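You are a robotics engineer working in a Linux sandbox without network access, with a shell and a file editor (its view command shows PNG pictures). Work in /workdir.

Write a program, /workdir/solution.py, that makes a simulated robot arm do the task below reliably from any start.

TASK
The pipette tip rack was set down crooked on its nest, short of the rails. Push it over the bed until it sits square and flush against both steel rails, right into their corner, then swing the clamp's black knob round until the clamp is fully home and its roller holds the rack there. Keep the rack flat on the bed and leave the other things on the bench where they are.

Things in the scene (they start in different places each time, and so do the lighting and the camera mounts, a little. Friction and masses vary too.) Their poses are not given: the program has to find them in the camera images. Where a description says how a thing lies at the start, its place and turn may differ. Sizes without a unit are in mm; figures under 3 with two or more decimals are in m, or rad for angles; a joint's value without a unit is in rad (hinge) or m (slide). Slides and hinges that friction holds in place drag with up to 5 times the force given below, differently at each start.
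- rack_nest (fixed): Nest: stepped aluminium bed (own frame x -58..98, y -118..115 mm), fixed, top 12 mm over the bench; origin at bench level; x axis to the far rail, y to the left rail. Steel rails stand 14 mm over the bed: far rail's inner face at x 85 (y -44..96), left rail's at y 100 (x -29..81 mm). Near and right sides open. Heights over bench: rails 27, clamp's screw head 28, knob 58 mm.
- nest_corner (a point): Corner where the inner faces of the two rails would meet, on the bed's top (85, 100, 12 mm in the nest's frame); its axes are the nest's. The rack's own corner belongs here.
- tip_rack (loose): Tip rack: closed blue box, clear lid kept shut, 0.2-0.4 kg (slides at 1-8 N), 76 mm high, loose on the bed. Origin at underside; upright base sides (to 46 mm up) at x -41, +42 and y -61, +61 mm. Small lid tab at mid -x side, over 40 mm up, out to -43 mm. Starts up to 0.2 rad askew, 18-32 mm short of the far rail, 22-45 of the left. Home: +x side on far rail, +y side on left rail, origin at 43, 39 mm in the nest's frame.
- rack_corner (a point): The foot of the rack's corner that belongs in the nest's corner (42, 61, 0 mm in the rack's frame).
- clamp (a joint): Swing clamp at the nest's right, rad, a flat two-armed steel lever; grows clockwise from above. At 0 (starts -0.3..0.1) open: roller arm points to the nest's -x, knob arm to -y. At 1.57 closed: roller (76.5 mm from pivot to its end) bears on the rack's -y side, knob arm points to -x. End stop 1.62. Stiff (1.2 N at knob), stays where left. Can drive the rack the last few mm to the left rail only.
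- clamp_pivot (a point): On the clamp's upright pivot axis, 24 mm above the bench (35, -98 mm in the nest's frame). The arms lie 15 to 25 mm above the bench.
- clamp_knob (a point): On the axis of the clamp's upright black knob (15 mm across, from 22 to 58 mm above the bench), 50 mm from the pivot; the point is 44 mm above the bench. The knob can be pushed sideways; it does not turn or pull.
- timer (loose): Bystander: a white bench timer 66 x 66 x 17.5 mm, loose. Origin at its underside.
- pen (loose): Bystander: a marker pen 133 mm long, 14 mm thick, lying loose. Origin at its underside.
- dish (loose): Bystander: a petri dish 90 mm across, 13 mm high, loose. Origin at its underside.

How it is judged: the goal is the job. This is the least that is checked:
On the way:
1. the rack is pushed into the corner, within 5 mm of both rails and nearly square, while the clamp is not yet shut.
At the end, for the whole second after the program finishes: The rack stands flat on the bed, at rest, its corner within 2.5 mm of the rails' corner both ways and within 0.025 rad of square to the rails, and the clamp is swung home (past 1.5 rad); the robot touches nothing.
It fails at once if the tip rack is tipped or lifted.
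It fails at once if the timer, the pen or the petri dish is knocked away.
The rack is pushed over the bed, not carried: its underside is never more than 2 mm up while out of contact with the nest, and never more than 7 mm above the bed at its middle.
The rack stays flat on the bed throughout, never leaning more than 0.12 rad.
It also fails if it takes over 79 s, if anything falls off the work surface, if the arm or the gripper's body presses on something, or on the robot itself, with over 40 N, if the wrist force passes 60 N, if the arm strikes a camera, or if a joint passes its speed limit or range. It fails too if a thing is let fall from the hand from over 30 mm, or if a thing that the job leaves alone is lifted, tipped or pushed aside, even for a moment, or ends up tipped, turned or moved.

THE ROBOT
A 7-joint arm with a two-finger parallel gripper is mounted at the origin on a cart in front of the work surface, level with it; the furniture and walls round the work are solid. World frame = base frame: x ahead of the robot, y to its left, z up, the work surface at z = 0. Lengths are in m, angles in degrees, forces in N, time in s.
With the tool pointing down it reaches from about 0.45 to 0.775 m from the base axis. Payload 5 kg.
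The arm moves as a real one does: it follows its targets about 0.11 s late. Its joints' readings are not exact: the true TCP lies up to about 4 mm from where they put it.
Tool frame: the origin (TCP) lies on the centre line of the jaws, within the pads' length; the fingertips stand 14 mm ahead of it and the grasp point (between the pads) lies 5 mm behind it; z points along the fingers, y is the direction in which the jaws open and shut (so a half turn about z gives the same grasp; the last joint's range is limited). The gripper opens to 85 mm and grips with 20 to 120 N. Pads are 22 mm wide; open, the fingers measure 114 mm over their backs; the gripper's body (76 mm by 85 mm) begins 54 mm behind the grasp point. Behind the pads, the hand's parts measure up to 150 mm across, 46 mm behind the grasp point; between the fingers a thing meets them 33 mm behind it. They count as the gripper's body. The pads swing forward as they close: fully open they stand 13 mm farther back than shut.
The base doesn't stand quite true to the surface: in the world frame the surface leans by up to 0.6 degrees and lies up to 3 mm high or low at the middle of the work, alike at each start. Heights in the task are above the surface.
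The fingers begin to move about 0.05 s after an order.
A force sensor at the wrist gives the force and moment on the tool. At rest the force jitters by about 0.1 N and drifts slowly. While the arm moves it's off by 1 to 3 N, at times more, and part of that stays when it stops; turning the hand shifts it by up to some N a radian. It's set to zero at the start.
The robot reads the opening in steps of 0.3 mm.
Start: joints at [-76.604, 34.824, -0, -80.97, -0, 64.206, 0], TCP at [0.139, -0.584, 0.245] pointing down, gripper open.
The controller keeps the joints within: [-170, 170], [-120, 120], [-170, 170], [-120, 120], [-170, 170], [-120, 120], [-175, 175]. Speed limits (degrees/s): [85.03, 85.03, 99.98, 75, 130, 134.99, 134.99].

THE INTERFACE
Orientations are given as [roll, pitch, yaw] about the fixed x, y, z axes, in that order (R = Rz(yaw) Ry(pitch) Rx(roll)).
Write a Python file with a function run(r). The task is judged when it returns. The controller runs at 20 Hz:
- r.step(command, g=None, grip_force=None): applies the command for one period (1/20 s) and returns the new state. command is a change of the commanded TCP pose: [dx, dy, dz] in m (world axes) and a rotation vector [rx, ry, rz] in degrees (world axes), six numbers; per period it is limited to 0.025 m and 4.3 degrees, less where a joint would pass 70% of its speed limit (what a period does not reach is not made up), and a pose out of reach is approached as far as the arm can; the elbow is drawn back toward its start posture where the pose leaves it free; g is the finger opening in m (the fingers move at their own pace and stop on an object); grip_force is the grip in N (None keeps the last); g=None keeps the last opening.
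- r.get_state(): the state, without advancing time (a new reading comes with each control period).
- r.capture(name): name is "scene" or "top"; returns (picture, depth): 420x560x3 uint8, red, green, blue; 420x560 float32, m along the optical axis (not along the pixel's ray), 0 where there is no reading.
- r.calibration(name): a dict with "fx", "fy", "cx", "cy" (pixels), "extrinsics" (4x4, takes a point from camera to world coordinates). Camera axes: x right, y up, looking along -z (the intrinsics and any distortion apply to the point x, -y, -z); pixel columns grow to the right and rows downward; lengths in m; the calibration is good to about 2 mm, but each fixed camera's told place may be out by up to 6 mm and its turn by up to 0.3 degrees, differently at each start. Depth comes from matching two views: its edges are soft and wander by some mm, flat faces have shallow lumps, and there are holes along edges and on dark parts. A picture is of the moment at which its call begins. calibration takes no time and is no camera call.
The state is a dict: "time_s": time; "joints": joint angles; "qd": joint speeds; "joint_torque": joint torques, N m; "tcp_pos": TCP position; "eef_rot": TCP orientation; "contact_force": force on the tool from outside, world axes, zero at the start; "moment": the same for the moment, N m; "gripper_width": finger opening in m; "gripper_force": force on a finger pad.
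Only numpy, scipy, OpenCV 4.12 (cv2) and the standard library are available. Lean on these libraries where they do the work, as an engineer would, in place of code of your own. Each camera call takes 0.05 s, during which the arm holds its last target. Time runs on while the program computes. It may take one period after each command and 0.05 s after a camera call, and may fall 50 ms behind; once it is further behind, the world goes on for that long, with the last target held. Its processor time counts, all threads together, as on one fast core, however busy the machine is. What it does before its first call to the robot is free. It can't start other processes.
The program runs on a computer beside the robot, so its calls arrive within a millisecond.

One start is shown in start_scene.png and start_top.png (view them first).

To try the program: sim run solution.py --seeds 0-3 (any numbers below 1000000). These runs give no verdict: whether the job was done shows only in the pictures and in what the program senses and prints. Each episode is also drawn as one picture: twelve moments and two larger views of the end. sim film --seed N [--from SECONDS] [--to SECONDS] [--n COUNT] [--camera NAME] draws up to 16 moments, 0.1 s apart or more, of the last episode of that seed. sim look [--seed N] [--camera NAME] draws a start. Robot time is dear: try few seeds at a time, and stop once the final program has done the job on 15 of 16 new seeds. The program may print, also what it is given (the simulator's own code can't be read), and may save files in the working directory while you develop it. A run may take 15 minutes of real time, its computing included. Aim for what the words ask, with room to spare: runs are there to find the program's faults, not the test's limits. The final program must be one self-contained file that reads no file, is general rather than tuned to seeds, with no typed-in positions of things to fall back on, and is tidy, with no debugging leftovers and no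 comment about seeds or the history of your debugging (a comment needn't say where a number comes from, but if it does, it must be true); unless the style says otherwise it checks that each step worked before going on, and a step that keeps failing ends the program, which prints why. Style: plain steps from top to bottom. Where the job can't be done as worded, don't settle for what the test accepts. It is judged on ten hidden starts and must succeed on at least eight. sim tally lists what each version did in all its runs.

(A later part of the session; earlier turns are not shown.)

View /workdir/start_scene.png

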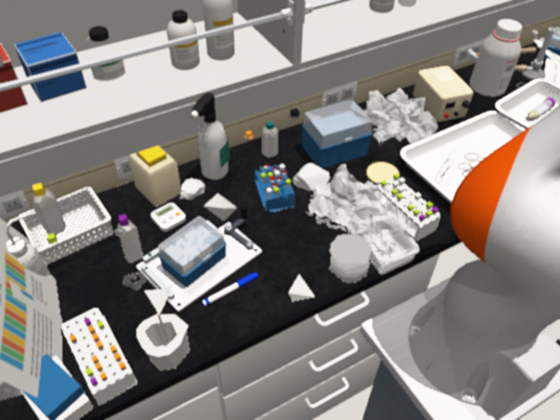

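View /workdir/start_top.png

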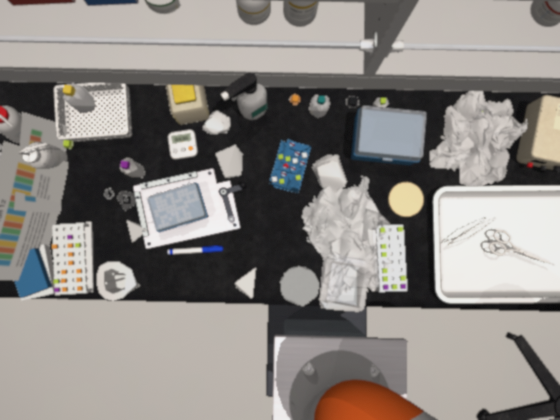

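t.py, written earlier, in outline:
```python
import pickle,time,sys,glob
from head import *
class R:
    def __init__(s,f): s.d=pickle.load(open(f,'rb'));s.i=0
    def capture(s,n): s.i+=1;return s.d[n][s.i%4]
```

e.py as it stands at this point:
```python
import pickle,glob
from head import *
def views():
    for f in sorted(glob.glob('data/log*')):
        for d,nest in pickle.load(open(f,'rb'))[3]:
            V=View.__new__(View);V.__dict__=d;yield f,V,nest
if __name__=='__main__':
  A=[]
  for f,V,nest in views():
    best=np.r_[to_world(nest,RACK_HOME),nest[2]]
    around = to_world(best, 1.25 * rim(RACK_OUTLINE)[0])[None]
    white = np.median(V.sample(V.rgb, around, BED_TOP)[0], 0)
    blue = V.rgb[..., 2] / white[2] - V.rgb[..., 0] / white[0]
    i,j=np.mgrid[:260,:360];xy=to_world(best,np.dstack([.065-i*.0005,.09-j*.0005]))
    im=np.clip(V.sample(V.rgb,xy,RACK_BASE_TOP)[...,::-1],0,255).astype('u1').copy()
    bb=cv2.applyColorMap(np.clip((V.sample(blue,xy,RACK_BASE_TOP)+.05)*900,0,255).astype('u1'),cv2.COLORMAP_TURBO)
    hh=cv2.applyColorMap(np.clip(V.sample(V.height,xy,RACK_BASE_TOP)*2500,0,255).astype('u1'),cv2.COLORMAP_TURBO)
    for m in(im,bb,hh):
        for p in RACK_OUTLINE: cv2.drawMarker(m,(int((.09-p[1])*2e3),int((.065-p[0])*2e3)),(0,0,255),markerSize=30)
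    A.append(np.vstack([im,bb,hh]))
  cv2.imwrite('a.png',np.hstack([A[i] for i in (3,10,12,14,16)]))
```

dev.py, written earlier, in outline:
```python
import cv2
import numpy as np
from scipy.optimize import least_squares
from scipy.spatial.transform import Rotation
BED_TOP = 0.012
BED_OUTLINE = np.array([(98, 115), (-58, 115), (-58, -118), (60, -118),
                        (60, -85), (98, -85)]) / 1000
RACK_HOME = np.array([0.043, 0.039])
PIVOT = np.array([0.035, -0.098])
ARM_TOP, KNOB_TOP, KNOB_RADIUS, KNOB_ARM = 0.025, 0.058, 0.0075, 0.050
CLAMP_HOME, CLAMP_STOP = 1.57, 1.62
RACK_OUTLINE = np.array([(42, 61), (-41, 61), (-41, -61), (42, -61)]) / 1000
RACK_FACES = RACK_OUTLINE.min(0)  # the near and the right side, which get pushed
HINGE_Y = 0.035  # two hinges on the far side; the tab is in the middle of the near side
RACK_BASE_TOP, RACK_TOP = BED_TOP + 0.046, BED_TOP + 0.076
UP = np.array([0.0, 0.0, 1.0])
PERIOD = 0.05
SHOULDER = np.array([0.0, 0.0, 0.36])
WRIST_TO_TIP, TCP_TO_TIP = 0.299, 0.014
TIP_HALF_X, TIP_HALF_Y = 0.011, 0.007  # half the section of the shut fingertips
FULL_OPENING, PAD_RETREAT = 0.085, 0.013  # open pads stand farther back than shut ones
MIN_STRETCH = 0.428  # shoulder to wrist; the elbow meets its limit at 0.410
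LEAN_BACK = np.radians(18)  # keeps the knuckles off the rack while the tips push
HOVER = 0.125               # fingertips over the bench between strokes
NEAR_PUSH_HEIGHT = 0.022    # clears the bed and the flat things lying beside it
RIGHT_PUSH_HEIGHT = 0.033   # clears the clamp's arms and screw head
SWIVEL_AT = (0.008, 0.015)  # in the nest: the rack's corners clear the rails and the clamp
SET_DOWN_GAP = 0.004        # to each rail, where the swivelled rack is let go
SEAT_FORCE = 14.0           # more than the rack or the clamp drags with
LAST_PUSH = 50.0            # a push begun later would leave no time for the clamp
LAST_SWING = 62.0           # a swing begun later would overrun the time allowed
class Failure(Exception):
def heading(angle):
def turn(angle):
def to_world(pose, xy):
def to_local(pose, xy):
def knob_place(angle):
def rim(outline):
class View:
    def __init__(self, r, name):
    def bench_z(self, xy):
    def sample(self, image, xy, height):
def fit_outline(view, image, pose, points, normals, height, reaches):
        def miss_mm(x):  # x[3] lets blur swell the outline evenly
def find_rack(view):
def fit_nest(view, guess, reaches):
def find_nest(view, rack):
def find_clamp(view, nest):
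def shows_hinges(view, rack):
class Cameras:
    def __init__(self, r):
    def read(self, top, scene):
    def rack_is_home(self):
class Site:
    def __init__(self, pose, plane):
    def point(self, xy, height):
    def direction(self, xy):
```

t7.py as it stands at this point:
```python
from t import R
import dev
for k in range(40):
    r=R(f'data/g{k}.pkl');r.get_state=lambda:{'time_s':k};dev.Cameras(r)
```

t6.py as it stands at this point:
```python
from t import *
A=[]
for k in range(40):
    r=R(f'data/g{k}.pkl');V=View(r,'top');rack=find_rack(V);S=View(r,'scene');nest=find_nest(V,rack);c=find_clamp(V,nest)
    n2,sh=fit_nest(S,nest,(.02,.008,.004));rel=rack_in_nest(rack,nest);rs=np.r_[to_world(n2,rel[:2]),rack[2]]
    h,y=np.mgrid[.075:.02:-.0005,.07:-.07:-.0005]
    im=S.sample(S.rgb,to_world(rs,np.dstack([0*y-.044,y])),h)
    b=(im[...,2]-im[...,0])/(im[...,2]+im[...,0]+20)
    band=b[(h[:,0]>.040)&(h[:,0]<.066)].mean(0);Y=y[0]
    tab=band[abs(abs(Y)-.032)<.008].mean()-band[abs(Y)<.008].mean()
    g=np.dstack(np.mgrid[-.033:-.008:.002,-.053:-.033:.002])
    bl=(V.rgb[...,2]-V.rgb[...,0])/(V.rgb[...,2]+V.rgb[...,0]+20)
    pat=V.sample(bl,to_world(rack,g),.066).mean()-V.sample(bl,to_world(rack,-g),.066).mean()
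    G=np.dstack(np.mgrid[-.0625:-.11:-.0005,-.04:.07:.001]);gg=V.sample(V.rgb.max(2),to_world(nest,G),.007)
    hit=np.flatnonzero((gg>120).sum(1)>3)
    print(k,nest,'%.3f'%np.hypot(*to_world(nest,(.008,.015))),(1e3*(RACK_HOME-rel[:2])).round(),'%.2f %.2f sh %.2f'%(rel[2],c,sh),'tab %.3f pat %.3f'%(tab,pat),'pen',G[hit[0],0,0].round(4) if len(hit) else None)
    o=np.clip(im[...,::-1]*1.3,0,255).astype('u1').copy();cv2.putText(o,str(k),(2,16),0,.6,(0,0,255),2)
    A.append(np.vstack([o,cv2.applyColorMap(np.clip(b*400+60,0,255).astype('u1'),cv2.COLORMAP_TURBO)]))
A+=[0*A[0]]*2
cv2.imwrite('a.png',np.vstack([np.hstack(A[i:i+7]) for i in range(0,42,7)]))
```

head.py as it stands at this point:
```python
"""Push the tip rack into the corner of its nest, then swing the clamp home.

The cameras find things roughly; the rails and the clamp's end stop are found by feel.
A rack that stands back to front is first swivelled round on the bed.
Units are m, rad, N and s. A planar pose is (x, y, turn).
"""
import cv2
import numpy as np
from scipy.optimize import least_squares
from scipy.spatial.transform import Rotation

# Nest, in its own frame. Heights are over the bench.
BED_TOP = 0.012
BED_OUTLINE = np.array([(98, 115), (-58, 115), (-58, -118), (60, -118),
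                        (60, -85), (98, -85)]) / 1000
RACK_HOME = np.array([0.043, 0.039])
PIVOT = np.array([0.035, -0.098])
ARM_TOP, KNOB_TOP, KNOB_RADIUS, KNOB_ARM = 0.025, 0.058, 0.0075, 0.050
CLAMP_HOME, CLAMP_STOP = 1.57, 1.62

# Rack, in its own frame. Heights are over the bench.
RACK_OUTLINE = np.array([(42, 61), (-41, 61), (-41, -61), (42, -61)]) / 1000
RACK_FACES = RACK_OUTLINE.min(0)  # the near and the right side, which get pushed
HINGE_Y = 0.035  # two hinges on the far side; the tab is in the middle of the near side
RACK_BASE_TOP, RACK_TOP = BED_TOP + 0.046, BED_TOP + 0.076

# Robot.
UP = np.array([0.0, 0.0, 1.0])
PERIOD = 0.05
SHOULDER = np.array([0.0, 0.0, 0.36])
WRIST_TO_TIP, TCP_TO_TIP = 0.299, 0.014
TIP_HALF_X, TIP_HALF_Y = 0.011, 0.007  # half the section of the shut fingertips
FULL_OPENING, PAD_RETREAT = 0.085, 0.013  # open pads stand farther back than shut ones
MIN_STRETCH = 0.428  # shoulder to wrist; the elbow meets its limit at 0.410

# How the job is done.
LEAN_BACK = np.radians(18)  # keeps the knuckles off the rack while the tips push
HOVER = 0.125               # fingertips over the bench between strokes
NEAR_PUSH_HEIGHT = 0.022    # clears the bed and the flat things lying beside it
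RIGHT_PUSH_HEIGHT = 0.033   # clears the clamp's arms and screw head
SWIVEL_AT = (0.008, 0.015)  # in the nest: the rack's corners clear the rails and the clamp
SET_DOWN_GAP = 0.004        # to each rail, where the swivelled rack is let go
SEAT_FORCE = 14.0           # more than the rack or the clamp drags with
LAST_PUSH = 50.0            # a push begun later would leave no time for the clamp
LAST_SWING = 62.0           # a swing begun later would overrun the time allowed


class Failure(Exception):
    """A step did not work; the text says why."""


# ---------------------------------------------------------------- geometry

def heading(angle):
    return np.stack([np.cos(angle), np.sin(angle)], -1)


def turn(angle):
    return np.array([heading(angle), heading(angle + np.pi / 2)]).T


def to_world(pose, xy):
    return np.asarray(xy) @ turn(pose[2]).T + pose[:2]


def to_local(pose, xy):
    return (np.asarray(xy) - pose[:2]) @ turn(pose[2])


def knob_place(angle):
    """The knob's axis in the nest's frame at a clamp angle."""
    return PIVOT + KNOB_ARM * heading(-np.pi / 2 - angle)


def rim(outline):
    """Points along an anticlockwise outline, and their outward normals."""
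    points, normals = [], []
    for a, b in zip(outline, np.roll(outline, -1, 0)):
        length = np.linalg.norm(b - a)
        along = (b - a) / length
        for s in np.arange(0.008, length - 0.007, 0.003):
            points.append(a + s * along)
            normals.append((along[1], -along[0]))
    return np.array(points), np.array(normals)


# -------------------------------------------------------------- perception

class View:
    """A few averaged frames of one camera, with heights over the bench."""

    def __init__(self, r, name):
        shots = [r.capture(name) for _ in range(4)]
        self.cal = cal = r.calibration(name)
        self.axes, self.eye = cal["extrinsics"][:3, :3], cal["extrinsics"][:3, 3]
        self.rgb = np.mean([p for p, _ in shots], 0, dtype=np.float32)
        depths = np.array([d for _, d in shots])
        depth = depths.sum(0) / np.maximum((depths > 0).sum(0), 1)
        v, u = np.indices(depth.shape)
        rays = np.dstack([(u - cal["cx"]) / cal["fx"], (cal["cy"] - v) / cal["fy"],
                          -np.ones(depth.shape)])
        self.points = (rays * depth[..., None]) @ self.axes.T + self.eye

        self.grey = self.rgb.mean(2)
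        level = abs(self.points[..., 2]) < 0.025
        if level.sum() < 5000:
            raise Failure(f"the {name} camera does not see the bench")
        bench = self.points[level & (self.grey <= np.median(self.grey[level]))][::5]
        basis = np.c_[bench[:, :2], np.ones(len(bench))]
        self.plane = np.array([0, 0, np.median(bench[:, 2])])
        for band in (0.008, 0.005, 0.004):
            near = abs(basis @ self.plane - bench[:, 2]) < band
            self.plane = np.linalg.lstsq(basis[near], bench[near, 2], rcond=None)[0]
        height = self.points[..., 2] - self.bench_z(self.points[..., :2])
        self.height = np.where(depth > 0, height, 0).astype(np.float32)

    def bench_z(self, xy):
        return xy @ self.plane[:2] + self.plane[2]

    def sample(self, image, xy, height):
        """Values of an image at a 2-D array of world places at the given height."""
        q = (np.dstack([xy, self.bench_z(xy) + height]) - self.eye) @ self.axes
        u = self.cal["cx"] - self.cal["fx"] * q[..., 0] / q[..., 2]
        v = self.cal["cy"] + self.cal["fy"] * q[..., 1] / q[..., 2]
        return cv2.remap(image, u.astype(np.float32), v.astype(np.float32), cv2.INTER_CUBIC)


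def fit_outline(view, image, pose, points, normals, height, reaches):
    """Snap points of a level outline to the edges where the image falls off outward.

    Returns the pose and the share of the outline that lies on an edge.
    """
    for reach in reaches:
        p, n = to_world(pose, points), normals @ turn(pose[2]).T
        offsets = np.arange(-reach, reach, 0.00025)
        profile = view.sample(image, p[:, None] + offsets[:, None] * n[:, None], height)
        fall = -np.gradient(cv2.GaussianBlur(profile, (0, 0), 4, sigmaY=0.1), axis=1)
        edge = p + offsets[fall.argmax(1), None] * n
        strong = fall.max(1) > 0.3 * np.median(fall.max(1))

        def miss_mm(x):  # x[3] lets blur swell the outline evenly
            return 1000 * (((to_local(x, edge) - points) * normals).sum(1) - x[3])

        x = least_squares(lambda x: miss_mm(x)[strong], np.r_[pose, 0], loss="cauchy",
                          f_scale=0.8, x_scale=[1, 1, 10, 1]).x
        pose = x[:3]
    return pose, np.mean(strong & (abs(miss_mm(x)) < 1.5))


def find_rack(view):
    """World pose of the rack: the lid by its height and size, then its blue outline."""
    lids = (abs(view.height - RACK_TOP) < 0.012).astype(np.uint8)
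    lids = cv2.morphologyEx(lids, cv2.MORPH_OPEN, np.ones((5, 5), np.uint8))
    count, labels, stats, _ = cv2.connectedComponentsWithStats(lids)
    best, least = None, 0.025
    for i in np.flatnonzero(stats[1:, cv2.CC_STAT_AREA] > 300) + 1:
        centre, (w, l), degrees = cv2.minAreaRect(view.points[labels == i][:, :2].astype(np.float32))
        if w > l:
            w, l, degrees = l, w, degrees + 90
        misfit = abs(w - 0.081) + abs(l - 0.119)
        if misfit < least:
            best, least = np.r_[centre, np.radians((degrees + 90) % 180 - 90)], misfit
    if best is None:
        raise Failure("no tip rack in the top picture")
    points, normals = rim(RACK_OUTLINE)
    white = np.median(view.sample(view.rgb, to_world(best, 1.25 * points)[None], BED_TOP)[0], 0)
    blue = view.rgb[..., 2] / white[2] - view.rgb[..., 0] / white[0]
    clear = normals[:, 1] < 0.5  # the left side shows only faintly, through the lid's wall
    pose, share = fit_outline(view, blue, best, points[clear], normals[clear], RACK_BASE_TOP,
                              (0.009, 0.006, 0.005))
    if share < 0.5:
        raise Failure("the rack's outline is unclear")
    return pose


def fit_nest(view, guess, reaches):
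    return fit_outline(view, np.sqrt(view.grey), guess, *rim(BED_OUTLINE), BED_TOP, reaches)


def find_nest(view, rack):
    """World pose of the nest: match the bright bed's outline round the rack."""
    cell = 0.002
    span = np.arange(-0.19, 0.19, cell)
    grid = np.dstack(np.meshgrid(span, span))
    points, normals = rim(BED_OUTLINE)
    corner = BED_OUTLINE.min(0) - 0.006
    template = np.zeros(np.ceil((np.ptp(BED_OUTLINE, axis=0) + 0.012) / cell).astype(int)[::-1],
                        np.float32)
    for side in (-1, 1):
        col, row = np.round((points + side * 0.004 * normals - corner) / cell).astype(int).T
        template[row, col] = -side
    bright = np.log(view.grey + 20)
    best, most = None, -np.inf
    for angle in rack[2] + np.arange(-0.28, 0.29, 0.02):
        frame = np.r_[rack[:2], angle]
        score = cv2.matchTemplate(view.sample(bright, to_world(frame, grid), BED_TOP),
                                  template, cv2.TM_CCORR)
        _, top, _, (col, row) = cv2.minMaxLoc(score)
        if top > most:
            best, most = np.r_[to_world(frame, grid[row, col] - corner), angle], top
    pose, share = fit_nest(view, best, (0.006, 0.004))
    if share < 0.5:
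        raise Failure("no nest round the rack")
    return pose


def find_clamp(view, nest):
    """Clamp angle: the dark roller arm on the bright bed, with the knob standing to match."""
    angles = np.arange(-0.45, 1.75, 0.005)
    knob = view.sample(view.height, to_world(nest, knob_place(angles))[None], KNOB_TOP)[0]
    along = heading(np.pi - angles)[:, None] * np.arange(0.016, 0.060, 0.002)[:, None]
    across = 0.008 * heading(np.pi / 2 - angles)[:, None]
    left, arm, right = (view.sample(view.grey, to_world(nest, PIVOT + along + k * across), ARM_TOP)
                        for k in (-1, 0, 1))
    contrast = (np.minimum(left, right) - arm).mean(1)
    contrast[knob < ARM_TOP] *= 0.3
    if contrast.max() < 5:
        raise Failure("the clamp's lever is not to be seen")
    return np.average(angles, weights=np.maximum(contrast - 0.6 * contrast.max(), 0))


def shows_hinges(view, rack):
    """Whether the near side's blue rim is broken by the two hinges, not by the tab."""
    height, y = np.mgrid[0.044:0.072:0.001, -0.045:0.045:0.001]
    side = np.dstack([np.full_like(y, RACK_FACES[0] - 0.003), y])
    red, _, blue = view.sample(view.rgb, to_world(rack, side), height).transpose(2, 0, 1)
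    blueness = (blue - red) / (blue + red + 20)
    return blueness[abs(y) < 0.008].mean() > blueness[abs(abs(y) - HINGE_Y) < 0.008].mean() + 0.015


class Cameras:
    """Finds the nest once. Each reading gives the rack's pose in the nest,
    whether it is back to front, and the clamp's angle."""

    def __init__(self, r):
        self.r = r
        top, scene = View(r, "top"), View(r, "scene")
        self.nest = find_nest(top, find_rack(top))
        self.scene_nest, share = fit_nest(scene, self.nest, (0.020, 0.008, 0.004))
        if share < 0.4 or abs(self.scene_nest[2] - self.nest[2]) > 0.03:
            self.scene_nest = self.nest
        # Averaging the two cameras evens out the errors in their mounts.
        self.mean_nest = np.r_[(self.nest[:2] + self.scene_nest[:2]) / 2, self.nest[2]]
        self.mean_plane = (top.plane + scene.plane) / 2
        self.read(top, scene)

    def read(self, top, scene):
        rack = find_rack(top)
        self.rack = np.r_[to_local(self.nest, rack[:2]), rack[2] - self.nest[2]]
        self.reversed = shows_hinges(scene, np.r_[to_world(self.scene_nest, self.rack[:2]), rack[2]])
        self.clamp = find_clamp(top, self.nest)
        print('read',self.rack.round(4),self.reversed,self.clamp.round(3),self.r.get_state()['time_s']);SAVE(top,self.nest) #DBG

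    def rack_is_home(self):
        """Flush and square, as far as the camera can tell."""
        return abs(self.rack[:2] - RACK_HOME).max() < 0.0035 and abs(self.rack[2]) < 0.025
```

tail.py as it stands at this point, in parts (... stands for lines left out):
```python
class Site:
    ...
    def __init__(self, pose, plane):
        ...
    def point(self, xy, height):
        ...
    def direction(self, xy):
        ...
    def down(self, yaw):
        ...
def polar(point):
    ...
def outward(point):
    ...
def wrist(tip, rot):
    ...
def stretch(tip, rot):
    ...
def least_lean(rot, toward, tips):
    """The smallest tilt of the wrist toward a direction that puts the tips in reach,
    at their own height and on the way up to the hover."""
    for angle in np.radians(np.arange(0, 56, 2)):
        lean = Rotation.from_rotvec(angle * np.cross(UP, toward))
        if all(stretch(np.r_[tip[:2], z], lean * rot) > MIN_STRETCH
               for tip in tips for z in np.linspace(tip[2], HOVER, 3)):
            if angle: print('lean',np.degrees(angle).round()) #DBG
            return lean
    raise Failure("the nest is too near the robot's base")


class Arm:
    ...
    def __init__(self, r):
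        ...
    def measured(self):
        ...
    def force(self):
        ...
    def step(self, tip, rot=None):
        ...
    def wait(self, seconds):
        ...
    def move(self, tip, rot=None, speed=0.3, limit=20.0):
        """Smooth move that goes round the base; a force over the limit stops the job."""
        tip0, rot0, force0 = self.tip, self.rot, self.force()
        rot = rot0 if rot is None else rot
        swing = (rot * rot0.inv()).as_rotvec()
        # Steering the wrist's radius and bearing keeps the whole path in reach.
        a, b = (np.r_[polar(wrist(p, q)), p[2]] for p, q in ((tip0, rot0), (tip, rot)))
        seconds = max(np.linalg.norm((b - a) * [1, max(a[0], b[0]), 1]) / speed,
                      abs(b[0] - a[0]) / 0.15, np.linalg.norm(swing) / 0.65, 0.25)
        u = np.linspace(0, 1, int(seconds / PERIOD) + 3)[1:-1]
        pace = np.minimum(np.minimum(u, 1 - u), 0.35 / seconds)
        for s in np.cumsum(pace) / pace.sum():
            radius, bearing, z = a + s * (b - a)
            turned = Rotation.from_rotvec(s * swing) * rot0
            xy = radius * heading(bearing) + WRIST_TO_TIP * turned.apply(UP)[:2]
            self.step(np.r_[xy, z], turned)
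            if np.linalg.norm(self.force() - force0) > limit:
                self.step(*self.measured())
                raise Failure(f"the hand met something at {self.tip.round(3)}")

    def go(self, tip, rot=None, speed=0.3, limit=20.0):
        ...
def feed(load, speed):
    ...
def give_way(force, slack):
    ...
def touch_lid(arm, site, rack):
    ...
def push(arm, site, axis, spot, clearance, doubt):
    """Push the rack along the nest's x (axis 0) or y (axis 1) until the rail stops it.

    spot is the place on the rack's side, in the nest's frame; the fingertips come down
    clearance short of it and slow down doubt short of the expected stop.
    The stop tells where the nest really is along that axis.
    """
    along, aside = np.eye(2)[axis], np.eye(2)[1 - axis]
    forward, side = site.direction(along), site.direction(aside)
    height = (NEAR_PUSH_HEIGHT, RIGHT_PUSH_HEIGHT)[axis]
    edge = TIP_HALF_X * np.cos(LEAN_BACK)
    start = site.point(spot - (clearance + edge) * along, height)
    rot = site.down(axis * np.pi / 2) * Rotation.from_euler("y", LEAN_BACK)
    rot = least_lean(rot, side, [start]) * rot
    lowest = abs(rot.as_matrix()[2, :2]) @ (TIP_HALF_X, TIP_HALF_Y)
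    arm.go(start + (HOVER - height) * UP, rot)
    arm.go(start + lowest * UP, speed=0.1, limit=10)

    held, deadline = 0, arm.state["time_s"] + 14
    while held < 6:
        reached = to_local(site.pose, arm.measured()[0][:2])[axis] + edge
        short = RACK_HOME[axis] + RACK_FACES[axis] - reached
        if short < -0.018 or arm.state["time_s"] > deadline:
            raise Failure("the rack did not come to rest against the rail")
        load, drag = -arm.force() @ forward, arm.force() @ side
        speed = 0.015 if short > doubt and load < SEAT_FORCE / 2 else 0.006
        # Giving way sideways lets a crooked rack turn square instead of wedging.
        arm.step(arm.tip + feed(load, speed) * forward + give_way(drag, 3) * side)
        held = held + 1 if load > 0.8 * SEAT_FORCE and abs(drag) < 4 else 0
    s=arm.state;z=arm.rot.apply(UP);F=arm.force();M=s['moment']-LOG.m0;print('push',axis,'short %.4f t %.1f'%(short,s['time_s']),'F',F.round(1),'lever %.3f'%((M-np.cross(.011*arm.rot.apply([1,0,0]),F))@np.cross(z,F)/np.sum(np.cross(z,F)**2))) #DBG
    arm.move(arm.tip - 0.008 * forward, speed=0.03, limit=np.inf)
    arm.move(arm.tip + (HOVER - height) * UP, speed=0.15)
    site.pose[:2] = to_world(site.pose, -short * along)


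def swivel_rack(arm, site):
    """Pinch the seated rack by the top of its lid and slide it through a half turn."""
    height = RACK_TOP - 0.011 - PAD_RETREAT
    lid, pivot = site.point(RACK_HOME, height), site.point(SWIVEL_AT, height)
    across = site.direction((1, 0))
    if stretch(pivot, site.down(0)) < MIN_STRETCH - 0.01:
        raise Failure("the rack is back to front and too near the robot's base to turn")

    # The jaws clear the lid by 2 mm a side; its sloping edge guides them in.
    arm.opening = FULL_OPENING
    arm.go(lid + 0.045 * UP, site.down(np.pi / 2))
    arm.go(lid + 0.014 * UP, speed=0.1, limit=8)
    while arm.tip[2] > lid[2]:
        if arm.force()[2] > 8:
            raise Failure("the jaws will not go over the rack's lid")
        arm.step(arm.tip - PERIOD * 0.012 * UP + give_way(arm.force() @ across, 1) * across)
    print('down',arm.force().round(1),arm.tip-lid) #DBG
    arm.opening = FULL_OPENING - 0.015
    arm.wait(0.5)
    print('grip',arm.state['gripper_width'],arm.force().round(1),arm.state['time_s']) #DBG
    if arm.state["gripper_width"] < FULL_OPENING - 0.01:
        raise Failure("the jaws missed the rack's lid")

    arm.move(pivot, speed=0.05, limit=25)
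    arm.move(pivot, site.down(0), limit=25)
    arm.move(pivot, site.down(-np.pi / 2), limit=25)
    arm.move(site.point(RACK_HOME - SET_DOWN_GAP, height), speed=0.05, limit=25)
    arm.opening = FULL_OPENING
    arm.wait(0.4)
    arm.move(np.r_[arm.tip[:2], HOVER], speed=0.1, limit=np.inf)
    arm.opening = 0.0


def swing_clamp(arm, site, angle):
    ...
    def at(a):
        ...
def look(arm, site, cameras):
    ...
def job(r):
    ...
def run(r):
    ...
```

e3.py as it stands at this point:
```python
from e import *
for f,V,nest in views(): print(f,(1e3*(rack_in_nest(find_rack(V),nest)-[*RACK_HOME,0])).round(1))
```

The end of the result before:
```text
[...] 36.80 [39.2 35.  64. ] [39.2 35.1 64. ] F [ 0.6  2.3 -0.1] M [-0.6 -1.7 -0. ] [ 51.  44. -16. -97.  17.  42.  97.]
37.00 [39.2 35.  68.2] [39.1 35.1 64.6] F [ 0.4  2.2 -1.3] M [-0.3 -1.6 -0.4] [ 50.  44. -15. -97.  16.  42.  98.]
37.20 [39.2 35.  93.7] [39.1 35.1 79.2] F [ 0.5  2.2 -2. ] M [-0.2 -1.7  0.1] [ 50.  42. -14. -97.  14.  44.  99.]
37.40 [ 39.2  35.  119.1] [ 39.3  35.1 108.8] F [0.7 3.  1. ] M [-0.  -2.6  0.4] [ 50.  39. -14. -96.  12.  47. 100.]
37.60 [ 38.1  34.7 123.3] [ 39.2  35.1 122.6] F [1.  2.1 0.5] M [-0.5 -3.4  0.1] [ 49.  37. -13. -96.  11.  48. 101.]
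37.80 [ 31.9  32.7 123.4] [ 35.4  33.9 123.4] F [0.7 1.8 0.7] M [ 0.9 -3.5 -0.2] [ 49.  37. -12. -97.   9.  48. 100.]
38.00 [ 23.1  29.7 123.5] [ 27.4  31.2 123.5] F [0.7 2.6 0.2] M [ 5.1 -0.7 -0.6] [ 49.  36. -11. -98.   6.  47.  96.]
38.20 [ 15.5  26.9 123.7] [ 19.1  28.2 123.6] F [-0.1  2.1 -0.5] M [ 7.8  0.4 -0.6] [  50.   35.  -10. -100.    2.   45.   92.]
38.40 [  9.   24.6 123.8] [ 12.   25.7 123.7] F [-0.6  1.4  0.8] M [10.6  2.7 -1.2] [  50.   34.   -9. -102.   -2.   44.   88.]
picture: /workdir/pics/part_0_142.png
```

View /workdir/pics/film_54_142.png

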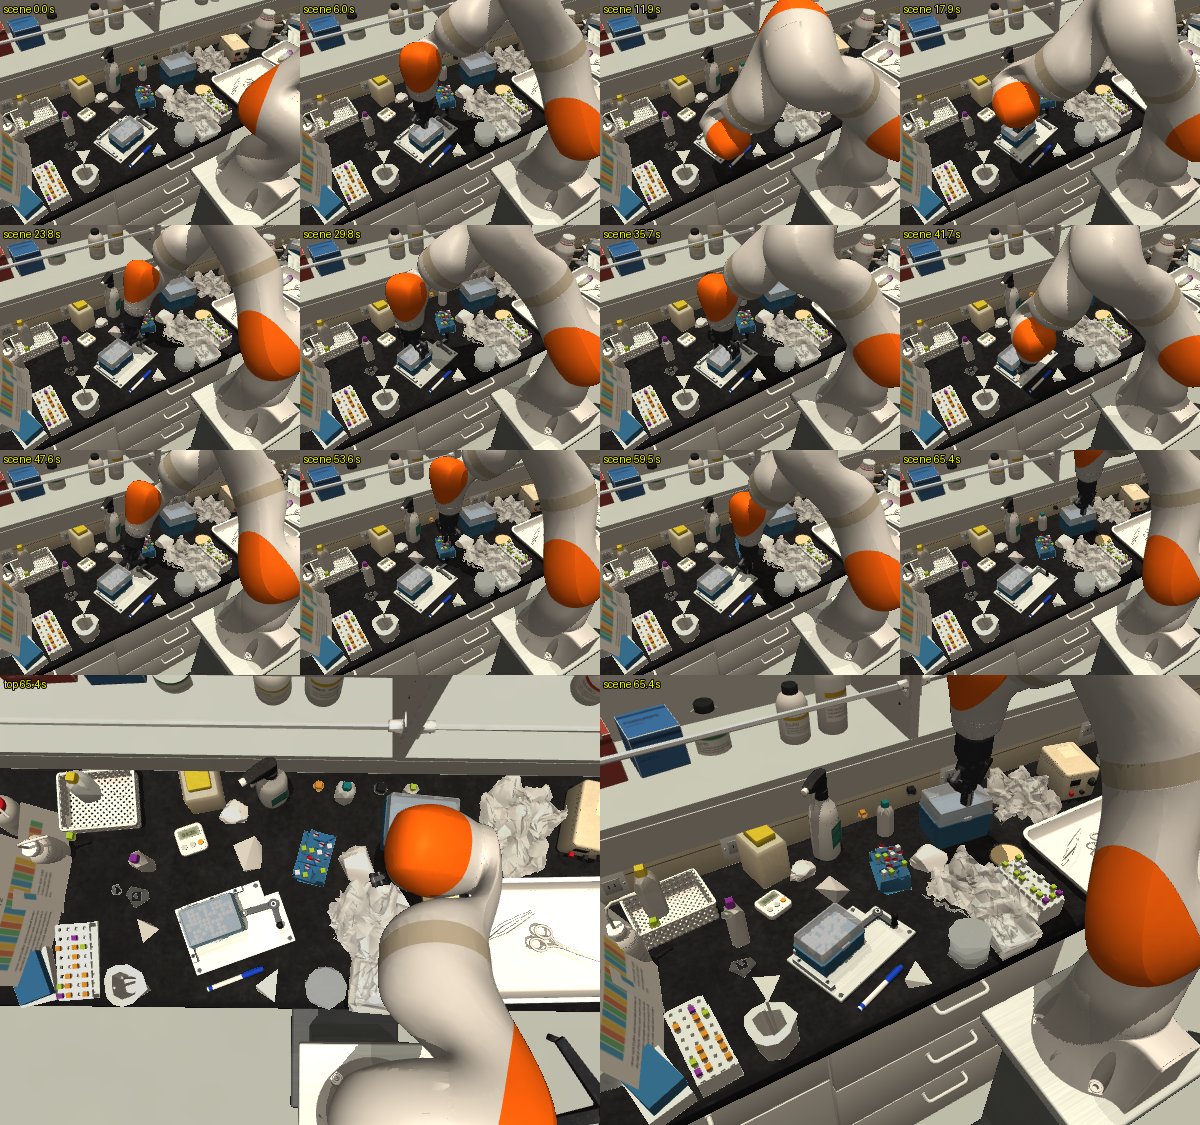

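```bash
cd /workdir; cat > t8.py <<'E'
from t import R
from e import *
import head
ls=head.least_squares;sw=[]
def f(*a,**k):
    o=ls(*a,**k);sw.append(o.x[-1]);return o
head.least_squares=f
a=[];b=[]
for k in range(40):
    r=R(f'data/g{k}.pkl');V=View(r,'top');n=find_nest(V,find_rack(V));a.append(sw[-1]);fit_nest(View(r,'scene'),n,(.02,.008,.004));b.append(sw[-1])
print(np.round(np.array([a,b])*1e3,1))
E
python3 t8.py; python3 t6.py | cut -c1-75 > before.txt
python3 - <<'E'
s=open('head.py').read()
s=s.replace('''    clear = normals[:, 1] < 0.5  # the left side shows only faintly, through the lid's wall
    pose, share = fit_outline(view, blue, best, points[clear], normals[clear], RACK_BASE_TOP,
                              (0.009, 0.006, 0.005))
''','''    clear = normals.sum(1) < 0  # the far and left sides show only faintly, through the lid's wall
    pose, share = fit_outline(view, blue, best, (points + RIM_BLUR * normals)[clear],
                              normals[clear], RACK_BASE_TOP, (0.008, 0.005))
''').replace('''        def miss_mm(x):  # x[3] lets blur swell the outline evenly
            return 1000 * (((to_local(x, edge) - points) * normals).sum(1) - x[3])

        x = least_squares(lambda x: miss_mm(x)[strong], np.r_[pose, 0], loss="cauchy",
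                          f_scale=0.8, x_scale=[1, 1, 10, 1]).x
        pose = x[:3]
    return pose, np.mean(strong & (abs(miss_mm(x)) < 1.5))
''','''        def miss_mm(x):
            return 1000 * ((to_local(x, edge) - points) * normals).sum(1)

        pose = least_squares(lambda x: miss_mm(x)[strong], pose, loss="cauchy",
                             x_scale=[1, 1, 10]).x
    return pose, np.mean(strong & (abs(miss_mm(pose)) < 2))
''').replace('''    return fit_outline(view, np.sqrt(view.grey), guess, *rim(BED_OUTLINE), BED_TOP, reaches)
''','''    points, normals = rim(BED_OUTLINE)
    return fit_outline(view, np.sqrt(view.grey), guess, points + BED_BLUR * normals, normals,
                       BED_TOP, reaches)
''').replace('''# Robot.
''','''# How far outside the true outlines their edges show in the pictures.
BED_BLUR, RIM_BLUR = 0.0007, 0.003

# Robot.
''')
open('head.py','w').write(s)
t=open('tail.py').read()
t=t.replace('''    arm.move(pivot, speed=0.05, limit=25)
''','''    arm.move(pivot, speed=0.05, limit=np.inf)
''').replace('''        seconds = max(np.linalg.norm((b - a) * [1, max(a[0], b[0]), 1]) / speed,
                      abs(b[0] - a[0]) / 0.15, np.linalg.norm(swing) / 0.65, 0.25)''','''        path = max(np.linalg.norm((b - a) * [1, max(a[0], b[0]), 1]), np.linalg.norm(tip - tip0))
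        seconds = max(path / speed, abs(b[0] - a[0]) / 0.13, np.linalg.norm(swing) / 0.65, 0.25)''')
open('tail.py','w').write(t)
E
python3 t6.py | cut -c1-75 | paste before.txt -; sed -i 's/rack_in_nest(find_rack(V),nest)/(lambda k:np.r_[to_local(nest,k[:2]),k[2]-nest[2]])(find_rack(V))/' e3.py; python3 e3.py
```

```text
[[1.  1.4 1.2 1.3 1.5 1.3 1.4 1.2 1.6 1.2 1.4 0.7 1.5 1.  1.4 1.  1.4 0.9 1.4 1.3 0.6 1.4 1.5 1.6 1.5 1.6 1.5 1.1 1.1 1.4 1.3 1.  1.1 1.1 1.4 1.3 1.2 1.5 1.3 1.6]
 [1.8 1.6 1.4 1.5 1.5 1.6 1.6 1.4 1.3 1.2 1.4 1.5 1.4 1.6 1.5 1.5 1.4 2.2 1.1 1.6 1.6 1.8 1.6 1.5 1.7 1.6 1.5 1.7 1.7 1.6 1.4 1.7 1.4 1.3 1.6 1.3 1.5 2.1 1.5 1.7]]
data/log_391_300.pkl [-41.2 -23.3 -50.6]
data/log_391_300.pkl [0.  0.1 2.3]
data/log_391_300.pkl [-0.   0.   3.1]
data/log_421_347.pkl [-20.5 -45.4 -66.8]
data/log_421_347.pkl [ 0.1 -0.7  4.3]
data/log_421_347.pkl [ 0.1 -0.8  4.4]
Traceback (most recent call last):
  File "/workdir/t6.py", line 5, in <module>
    n2,sh=fit_nest(S,nest,(.02,.008,.004));rel=rack_in_nest(rack,nest);rs=np.r_[to_world(n2,rel[:2]),rack[2]]
                                               ^^^^^^^^^^^^
NameError: name 'rack_in_nest' is not defined
Traceback (most recent call last):
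  File "/workdir/t6.py", line 5, in <module>
    n2,sh=fit_nest(S,nest,(.02,.008,.004));rel=rack_in_nest(rack,nest);rs=np.r_[to_world(n2,rel[:2]),rack[2]]
                                               ^^^^^^^^^^^^
NameError: name 'rack_in_nest' is not defined
```

```bash
cd /workdir; sed -i 's/= 0.0007, 0.003/= 0.0014, 0.003/' head.py; python3 e3.py; cat head.py tail.py dbg.py > dev.py; cat > t7.py <<'E'
from t import R
import dev,numpy as np
fo=dev.fit_outline;sh=[]
def g(*a):
    o=fo(*a);sh.append(round(float(o[1]),2));return o
dev.fit_outline=g
for k in range(40):
    r=R(f'data/g{k}.pkl');r.get_state=lambda:{'time_s':k};sh.clear();c=dev.Cameras(r);print('      ',sh,(1e3*(c.scene_nest-c.nest)).round())
E
python3 t7.py | paste - -; sim run dev.py --seeds 115,106,116
```

```text
data/log_391_300.pkl [-41.2 -23.3 -50.6]
data/log_391_300.pkl [0.  0.1 2.3]
data/log_391_300.pkl [-0.   0.   3.1]
data/log_421_347.pkl [-20.5 -45.4 -66.8]
data/log_421_347.pkl [ 0.1 -0.7  4.3]
data/log_421_347.pkl [ 0.1 -0.8  4.4]
read [ 0.015  0.004 -0.035] False -0.05 0	       [0.93, 0.94, 0.7, 0.93] [ 5. -4.  5.]
read [0.025 0.01  0.076] False -0.155 1	       [1.0, 0.98, 0.56, 1.0] [0. 0. 0.]
read [ 0.02   0.01  -0.172] False -0.262 2	       [1.0, 0.93, 0.69, 1.0] [-6.  7. -2.]
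read [ 0.012  0.004 -0.134] False -0.018 3	       [1.0, 0.94, 0.65, 1.0] [1. 6. 4.]
read [0.026 0.019 0.037] False -0.297 4	       [1.0, 0.89, 0.57, 1.0] [ 1. -0.  8.]
read [ 0.007  0.025 -0.017] False 0.042 5	       [0.98, 0.99, 0.75, 0.98] [ 1. -1. 11.]
read [0.006 0.011 0.182] False -0.266 6	       [1.0, 0.97, 0.56, 1.0] [1. 6. 5.]
read [0.011 0.011 0.191] False -0.234 7	       [1.0, 0.94, 0.64, 1.0] [2. 6. 1.]
read [ 0.023  0.003 -0.047] False -0.278 8	       [1.0, 0.93, 0.61, 1.0] [5. 0. 1.]
read [0.015 0.015 0.128] False 0.019 9	       [1.0, 0.98, 0.74, 1.0] [-9.  2. -3.]
read [ 0.013  0.015 -0.154] False 0.029 10	       [0.98, 0.97, 0.6, 0.98] [-2.  0.  2.]
read [0.014 0.013 0.124] False 0.054 11	       [1.0, 0.98, 0.72, 1.0] [-2.  1.  1.]
read [0.023 0.004 0.12 ] False -0.035 12	       [1.0, 0.93, 0.68, 1.0] [-6. -5.  2.]
read [ 0.021  0.006 -0.012] False -0.157 13	       [1.0, 0.98, 0.72, 1.0] [-8. -2. -1.]
read [0.02  0.007 0.087] False -0.123 14	       [1.0, 0.96, 0.68, 1.0] [ 2. -0.  2.]
read [0.018 0.005 0.069] True -0.051 15	       [1.0, 0.94, 0.59, 1.0] [-3. -5. -1.]
read [ 0.017  0.01  -0.169] False -0.012 16	       [1.0, 0.94, 0.63, 1.0] [ 4.  8. -0.]
read [0.014 0.003 0.044] False -0.024 17	       [0.88, 0.92, 0.57, 0.88] [5. 1. 3.]
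read [ 0.023 -0.006 -0.066] True -0.133 18	       [1.0, 0.99, 0.71, 1.0] [-6. -6. -3.]
read [0.015 0.011 0.021] False -0.185 19	       [1.0, 0.93, 0.68, 1.0] [-11.  -5.   9.]
read [ 0.009 -0.003  0.254] False -0.05 20	       [1.0, 0.96, 0.61, 1.0] [-4. -4.  2.]
read [ 0.015  0.015 -0.139] False -0.142 21	       [1.0, 0.98, 0.73, 1.0] [-2.  2. -1.]
read [ 0.02   0.014 -0.124] False -0.024 22	       [1.0, 0.96, 0.68, 1.0] [-5.  2.  4.]
read [0.018 0.012 0.039] False -0.171 23	       [1.0, 0.98, 0.62, 1.0] [-6.  2.  4.]
read [ 0.01   0.001 -0.225] True -0.064 24	       [1.0, 0.98, 0.71, 1.0] [1. 5. 1.]
read [-0.002  0.006  0.042] True 0.03 25	       [1.0, 0.92, 0.66, 1.0] [-8.  1.  0.]
read [0.006 0.005 0.137] True 0.074 26	       [1.0, 0.99, 0.64, 1.0] [-0.  5.  3.]
read [ 0.003  0.013 -0.062] True -0.116 27	       [1.0, 0.99, 0.76, 1.0] [4. 4. 4.]
read [0.001 0.008 0.127] True -0.228 28	       [1.0, 0.97, 0.68, 1.0] [-8.  4.  1.]
read [ 0.017  0.004 -0.199] True -0.197 29	       [1.0, 0.96, 0.69, 1.0] [ 3. -8.  0.]
read [ 0.018  0.02  -0.02 ] True -0.188 30	       [1.0, 0.98, 0.63, 1.0] [-1.  2. -1.]
read [ 0.002  0.016 -0.051] True 0.065 31	       [1.0, 0.99, 0.74, 1.0] [-0. -7.  7.]
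read [0.004 0.012 0.08 ] True 0.046 32	       [1.0, 0.98, 0.74, 1.0] [-4.  1. 10.]
read [-0.004  0.019  0.052] False -0.215 33	       [1.0, 0.97, 0.61, 1.0] [ 1.  6. 12.]
read [-0.005 -0.012 -0.052] False -0.182 34	       [1.0, 0.93, 0.63, 1.0] [-1.  5.  6.]
read [ 0.01  -0.003 -0.039] False -0.194 35	       [1.0, 0.96, 0.65, 1.0] [ 4. -3.  2.]
read [0.018 0.008 0.022] False -0.17 36	       [1.0, 0.94, 0.64, 1.0] [-3. -3. 13.]
read [0.015 0.008 0.129] False -0.194 37	       [1.0, 0.94, 0.5, 1.0] [-1. -1. 15.]
read [0.024 0.003 0.128] False -0.09 38	       [1.0, 0.91, 0.59, 1.0] [-9.  2.  4.]
read [0.013 0.009 0.076] False -0.054 39	       [1.0, 0.9, 0.71, 1.0] [ 1.  8. 15.]
seed 115: ran (8.79 s, 0.09 s of it while the program computed)
  peaks (forces smoothed over 0.04 s; joint_speed as a share of its limit): {'wrist_N': 17.0, 'joint_speed': 0.31}
  printed:
    read [ 0.0102 -0.0026 -0.0395] False -0.194 0.4917
    Stopped: the nest is too near the robot's base
    joints [ -77.   23.    0. -116.  -15.   35.    0.] [ 20.  35.  23. -81.  -0.  64.  25.]
    /workdir/data/log_365_215.pkl
seed 106: ran (52.85 s, 0.3 s of it while the program computed)
  peaks (forces smoothed over 0.04 s; joint_speed as a share of its limit): {'wrist_N': 17.55, 'joint_speed': 0.68}
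  printed:
    read [-0.0055 -0.0119 -0.0514] False -0.183 0.5417
    lean 8.0
    push 0 short -0.0049 t 17.9 F [-14.8   0.3   8.7] lever 0.210
    push 1 short -0.0006 t 29.0 F [  0.3 -14.4   7.7] lever 0.215
    push 0 short -0.0002 t 35.2 F [-14.   -2.8   9.7] lever 0.215
    read [0.0426 0.0383 0.0047] False -0.212 38.4917
    clamp 1.6156618241328884 48.6917 [  6.7 -14.2   1.7]
    read [0.0426 0.0383 0.0044] False 1.641 51.4917
    Done. By the camera: gaps 0.4 and 0.7 mm, skew 0.004 rad, clamp 1.64 rad.
    joints [ -77.   26.  -30. -117.  -25.   17.  -84.] [ 77.  48.  35. -81.  17.  64.  70.]
    /workdir/data/log_396_380.pkl
seed 116: ran (70.18 s, 0.17 s of it while the program computed)
  peaks (forces smoothed over 0.04 s; joint_speed as a share of its limit): {'wrist_N': 26.33, 'joint_speed': 0.6}
  printed:
    read [0.0179 0.008  0.0208] False -0.169 0.4583
    push 0 short -0.0038 t 15.7 F [-13.5  -5.6  11.6] lever 0.213
    push 1 short 0.0033 t 25.0 F [  1.9 -13.9   6.6] lever 0.214
    push 0 short 0.0000 t 31.3 F [-13.2  -5.3  10.9] lever 0.212
    read [0.0423 0.0398 0.0047] False -0.169 34.4083
    clamp 1.6116928270012183 44.2583 [ 10.5 -12.3  -0.4]
    read [0.0421 0.0396 0.0057] False 0.412 47.1583
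    clamp 0.7567020173210306 52.2083 [  7.8 -15.9   0.8]
    read [0.0422 0.0396 0.0054] False 0.41 55.0083
    clamp 0.7676477770949337 59.1083 [  9.5 -19.5   1.2]
    read [0.0422 0.0396 0.0055] False 0.413 61.9083
    clamp 0.7685526633072426 66.0083 [  9.6 -19.    1.4]
    read [0.0422 0.0396 0.0055] False 0.412 68.8083
    Stopped: no time is left to close the clamp; it is at 0.41 rad
    joints [ -77.   26.  -24. -109.  -11.   12.  -93.] [ 65.  55.  30. -80.  18.  64.  38.]
    /workdir/data/log_461_382.pkl
seed 106 drawn, picture: /workdir/pics/film_57_106.png
seed 115 drawn, picture: /workdir/pics/film_57_115.png
seed 116 drawn, picture: /workdir/pics/film_57_116.png
3 run
```

```bash
cd /workdir; cat > e5.py <<'E'
from e import *
np.set_printoptions(precision=0,suppress=True,linewidth=200)
A=[]
for d,nest in pickle.load(open('data/log_461_382.pkl','rb'))[3][1:3]:
    view=View.__new__(View);view.__dict__=d;V=view
    angles = np.arange(-0.45, 1.75, 0.05)
    knob = view.sample(view.height, to_world(nest, knob_place(angles))[None], KNOB_TOP)[0]
    along = heading(np.pi - angles)[:, None] * np.arange(0.016, 0.060, 0.002)[:, None]
    across = 0.008 * heading(np.pi / 2 - angles)[:, None]
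    left, arm, right = (view.sample(view.grey, to_world(nest, PIVOT + along + k * across), ARM_TOP) for k in (-1, 0, 1))
    print(knob*1e3,(np.minimum(left, right) - arm).mean(1),sep='\n')
    i,j=np.mgrid[:600,:640];xy=to_world(nest,np.dstack([.095-i*.00025,-.01-j*.00025]))
    A.append(np.clip(V.sample(V.rgb,xy,ARM_TOP)[...,::-1],0,255).astype('u1'))
cv2.imwrite('a.png',np.hstack(A))
E
python3 e5.py
```

View /workdir/a.png

```text
[37. 39. 42. 47. 52. 52. 50. 51. 47. 42. 38. 34. 32. 34. 28. 16.  8.  0. -4. -4. -2. -3. -3. -4. -3. -2.  1. -1.  1. -2.  2.  5. 11. 15. 19. 23. 24. 25. 22. 18. 16. 15. 17. 18.]
[-79. -80. -66. -28.  18.  60.  67.  31.  -8. -47. -69. -70. -59. -49. -42. -37. -30. -25. -20. -16. -13. -10.  -7.  -5.  -3.  -2.  -1.  -0.  -0.   0.   0.   0.   0.   0.   0.   0.   0.  -0.  -0.
  -0.   0.  -0.  -0.  -0.]
[40. 38. 38. 36. 34. 36. 37. 34. 35. 37. 37. 35. 34. 33. 29. 21.  8.  2. -3. -2. -3. -3. -4. -3.  1. -2.  1.  0.  1. -0.  4.  5. 10. 12. 14. 13. 15. 24. 35. 48. 54. 55. 50. 40.]
[ -93. -106. -114. -105.  -88.  -85.  -80.  -51.   -2.   48.   87.   71.   19.  -27.  -69.  -96.  -94.  -74.  -52.  -39.  -32.  -26.  -20.  -15.  -11.  -10.  -14.  -18.  -22.  -27.  -32.  -37.  -42.
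  -47.  -54.  -62.  -65.  -51.  -18.   18.   54.   67.   24.   -8.]
```

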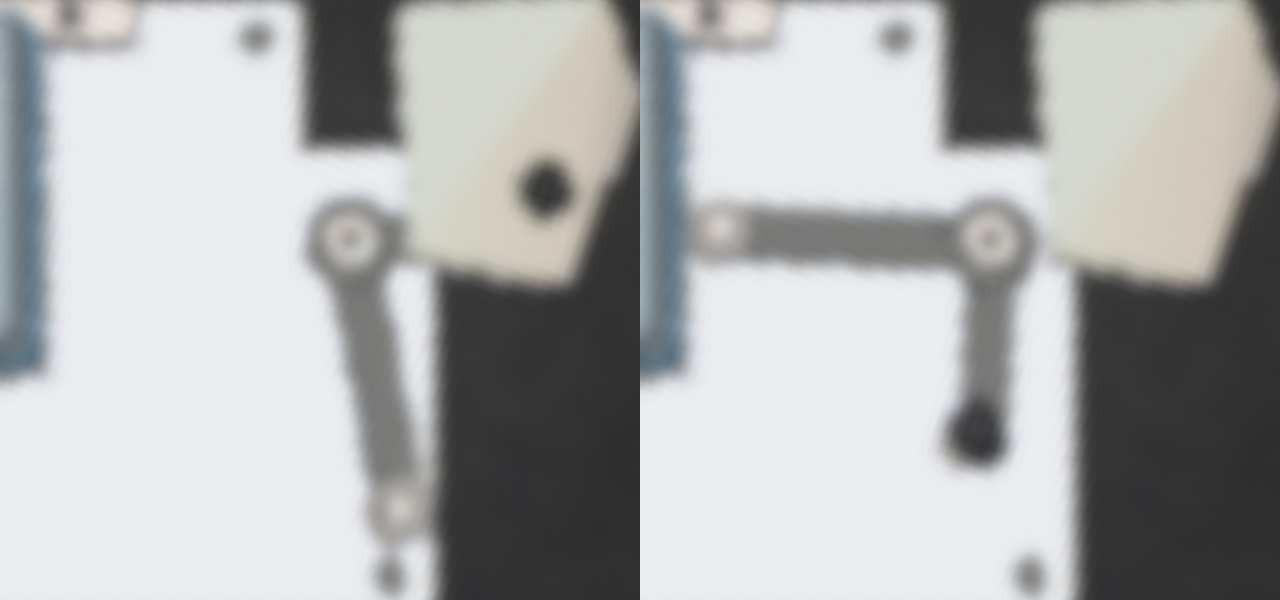

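```bash
cd /workdir; python3 - <<'E'
s=open('head.py').read()
a=s.index('def find_clamp');b=s.index('def shows_hinges')
s=s[:a]+'''def find_clamp(view, nest):
    """Clamp angle: the lever's two dark arms on the bright bed, with the knob standing to match."""
    angles = np.arange(-0.45, 1.75, 0.005)

    def dark_line(directions, length):
        along = heading(directions)[:, None] * np.arange(0.016, length, 0.002)[:, None]
        across = 0.008 * heading(directions + np.pi / 2)[:, None]
        left, middle, right = (
            view.sample(view.grey, to_world(nest, PIVOT + along + k * across), ARM_TOP)
            for k in (-1, 0, 1))
        return np.maximum((np.minimum(left, right) - middle).mean(1), 0)

    score = dark_line(np.pi - angles, 0.060) + dark_line(-np.pi / 2 - angles, 0.042)
    knob = view.sample(view.height, to_world(nest, knob_place(angles))[None], KNOB_TOP)[0]
    score[knob < ARM_TOP] *= 0.3
    if score.max() < 5:
        raise Failure("the clamp's lever is not to be seen")
    peak = abs(angles - angles[score.argmax()]) < 0.15
    return np.average(angles[peak], weights=np.maximum(score[peak] - 0.6 * score.max(), 0))


'''+s[b:]
s=s.replace('''FULL_OPENING, PAD''','''KNUCKLE = (0.014, 0.063, 0.085)        # shut: half sizes along tool x and y, way behind the tips
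FULL_OPENING, PAD''').replace("MIN_STRETCH = 0.428","MIN_STRETCH = 0.425")
s=s.replace('''NEAR_PUSH_HEIGHT = 0.022    # clears the bed and the flat things lying beside it
RIGHT_PUSH_HEIGHT = 0.033   # clears the clamp's arms and screw head
''','''OVER_BED = 0.022            # clears the bed and the flat things lying beside it
OVER_STEEL = 0.033          # clears the rails and the clamp's arms and screw head
''')
open('head.py','w').write(s)
t=open('tail.py').read()
t=t.replace("(NEAR_PUSH_HEIGHT, RIGHT_PUSH_HEIGHT)","(OVER_BED, OVER_STEEL)").replace("np.arange(0, 56, 2)","np.arange(0, 66, 2)")
t=t.replace('''    lowest = abs(rot.as_matrix()[2, :2]) @ (TIP_HALF_X, TIP_HALF_Y)
''','''    dip = abs(rot.as_matrix()[2]) * (1, 1, -1)  # how far a step along each tool axis drops
    lift = max(dip @ (TIP_HALF_X, TIP_HALF_Y, 0), dip @ KNUCKLE + OVER_STEEL - height)
''').replace("start + lowest * UP","start + lift * UP").replace("MIN_STRETCH - 0.01:","MIN_STRETCH - 0.008:")
open('tail.py','w').write(t)
E
cat head.py tail.py dbg.py > dev.py; python3 t7.py | paste - - | sed 's/.*\(True\|False\) \([-0-9.]*\).*/\2/' | xargs; python3 - <<'E'
from e import *
print([round(float(find_clamp(V,n)),2) for f,V,n in views()])
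E
sim run dev.py --seeds 115,116,127
```

```text
-0.05 -0.155 -0.262 -0.018 -0.297 0.042 1.239 -0.234 -0.278 0.019 0.029 0.054 -0.035 -0.157 -0.123 -0.051 -0.012 -0.024 -0.133 -0.185 -0.05 -0.142 -0.024 -0.171 -0.064 0.03 0.074 -0.116 -0.228 -0.197 -0.188 0.065 0.046 -0.215 -0.182 -0.194 -0.17 -0.194 -0.09 -0.054
[-0.19, 0.06, 0.06, 1.61, -0.18, 1.32, 1.61, -0.13, 1.44, 1.61, -0.17, -0.17, 1.6, 1.6, 1.6, 1.6]
seed 115: ran (56.39 s, 0.09 s of it while the program computed)
  peaks (forces smoothed over 0.04 s; joint_speed as a share of its limit): {'wrist_N': 17.0, 'joint_speed': 0.7}
  printed:
    read [ 0.0102 -0.0026 -0.0395] False -0.194 0.4917
    lean 58.0
    push 0 short -0.0030 t 15.8 F [-14.8  -2.2   4.2] lever 0.216
    lost [ 0.00206633  0.00345087 -0.00013499] 0.05515599266062329 19.8417
    push 1 short -0.0020 t 27.6 F [  1.6 -14.6   7.1] lever 0.214
    lean 34.0
    lost [ 0.00063697 -0.00042559 -0.00016013] 0.016405172482415274 31.4417
    push 0 short 0.0002 t 34.9 F [-14.   -1.5   4.7] lever 0.215
    read [ 0.0423  0.0398 -0.0043] False -0.194 38.6917
    lean 4.0
    clamp 1.6096535850455618 52.3917 [  1.9 -14.6  -7.8]
    read [ 0.0423  0.0397 -0.0023] False 1.616 55.0917
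    Done. By the camera: gaps 0.7 and -0.7 mm, skew -0.002 rad, clamp 1.62 rad.
    joints [ -77.   23.  -54. -118.  -52.   21. -105.] [103.  60.  41. -81.  15.  65.  84.]
    /workdir/data/log_367_218.pkl
seed 116: ran (48.71 s, 0.31 s of it while the program computed)
  peaks (forces smoothed over 0.04 s; joint_speed as a share of its limit): {'wrist_N': 18.78, 'joint_speed': 0.6}
  printed:
    read [0.0179 0.008  0.0208] False -0.169 0.6
    push 0 short -0.0038 t 15.9 F [-13.5  -5.4  11.6] lever 0.214
    push 1 short 0.0034 t 25.2 F [  1.8 -13.9   6.5] lever 0.214
    push 0 short 0.0000 t 31.5 F [-13.4  -5.3  10.8] lever 0.211
    read [0.0422 0.0397 0.0051] False -0.17 34.7
    clamp 1.6134687864307298 44.45 [ 10.7 -12.2  -0.4]
    read [0.0421 0.0396 0.0058] False 1.599 47.35
    Done. By the camera: gaps 0.9 and -0.6 mm, skew 0.006 rad, clamp 1.60 rad.
    joints [ -77.   26.  -24. -109.  -11.   12.  -93.] [ 65.  55.  30. -80.  18.  64.  38.]
    /workdir/data/log_461_382.pkl
seed 127: ran (50.08 s, 0.13 s of it while the program computed)
  peaks (forces smoothed over 0.04 s; joint_speed as a share of its limit): {'wrist_N': 18.33, 'joint_speed': 0.6}
  printed:
    read [0.0148 0.0076 0.1289] False -0.194 0.5333
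    push 0 short 0.0015 t 15.5 F [-12.8  -6.3  11.2] lever 0.213
    push 1 short 0.0024 t 25.4 F [  1.7 -14.1   6.5] lever 0.214
    push 0 short -0.0008 t 31.9 F [-13.1  -5.6  11.6] lever 0.216
    read [0.0418 0.0391 0.0025] False -0.193 34.9833
    clamp 1.6118508125721085 45.8833 [  8.8 -12.6  -0.9]
    read [0.0417 0.039  0.0032] False 1.605 48.7833
    Done. By the camera: gaps 1.3 and -0.0 mm, skew 0.003 rad, clamp 1.60 rad.
    joints [ -77.   26.  -22. -108.  -11.   13.  -96.] [ 59.  57.  30. -78.  18.  64.  34.]
    /workdir/data/log_493_352.pkl
seed 115 drawn, picture: /workdir/pics/film_60_115.png
seed 116 drawn, picture: /workdir/pics/film_60_116.png
seed 127 drawn, picture: /workdir/pics/film_60_127.png
3 run
```

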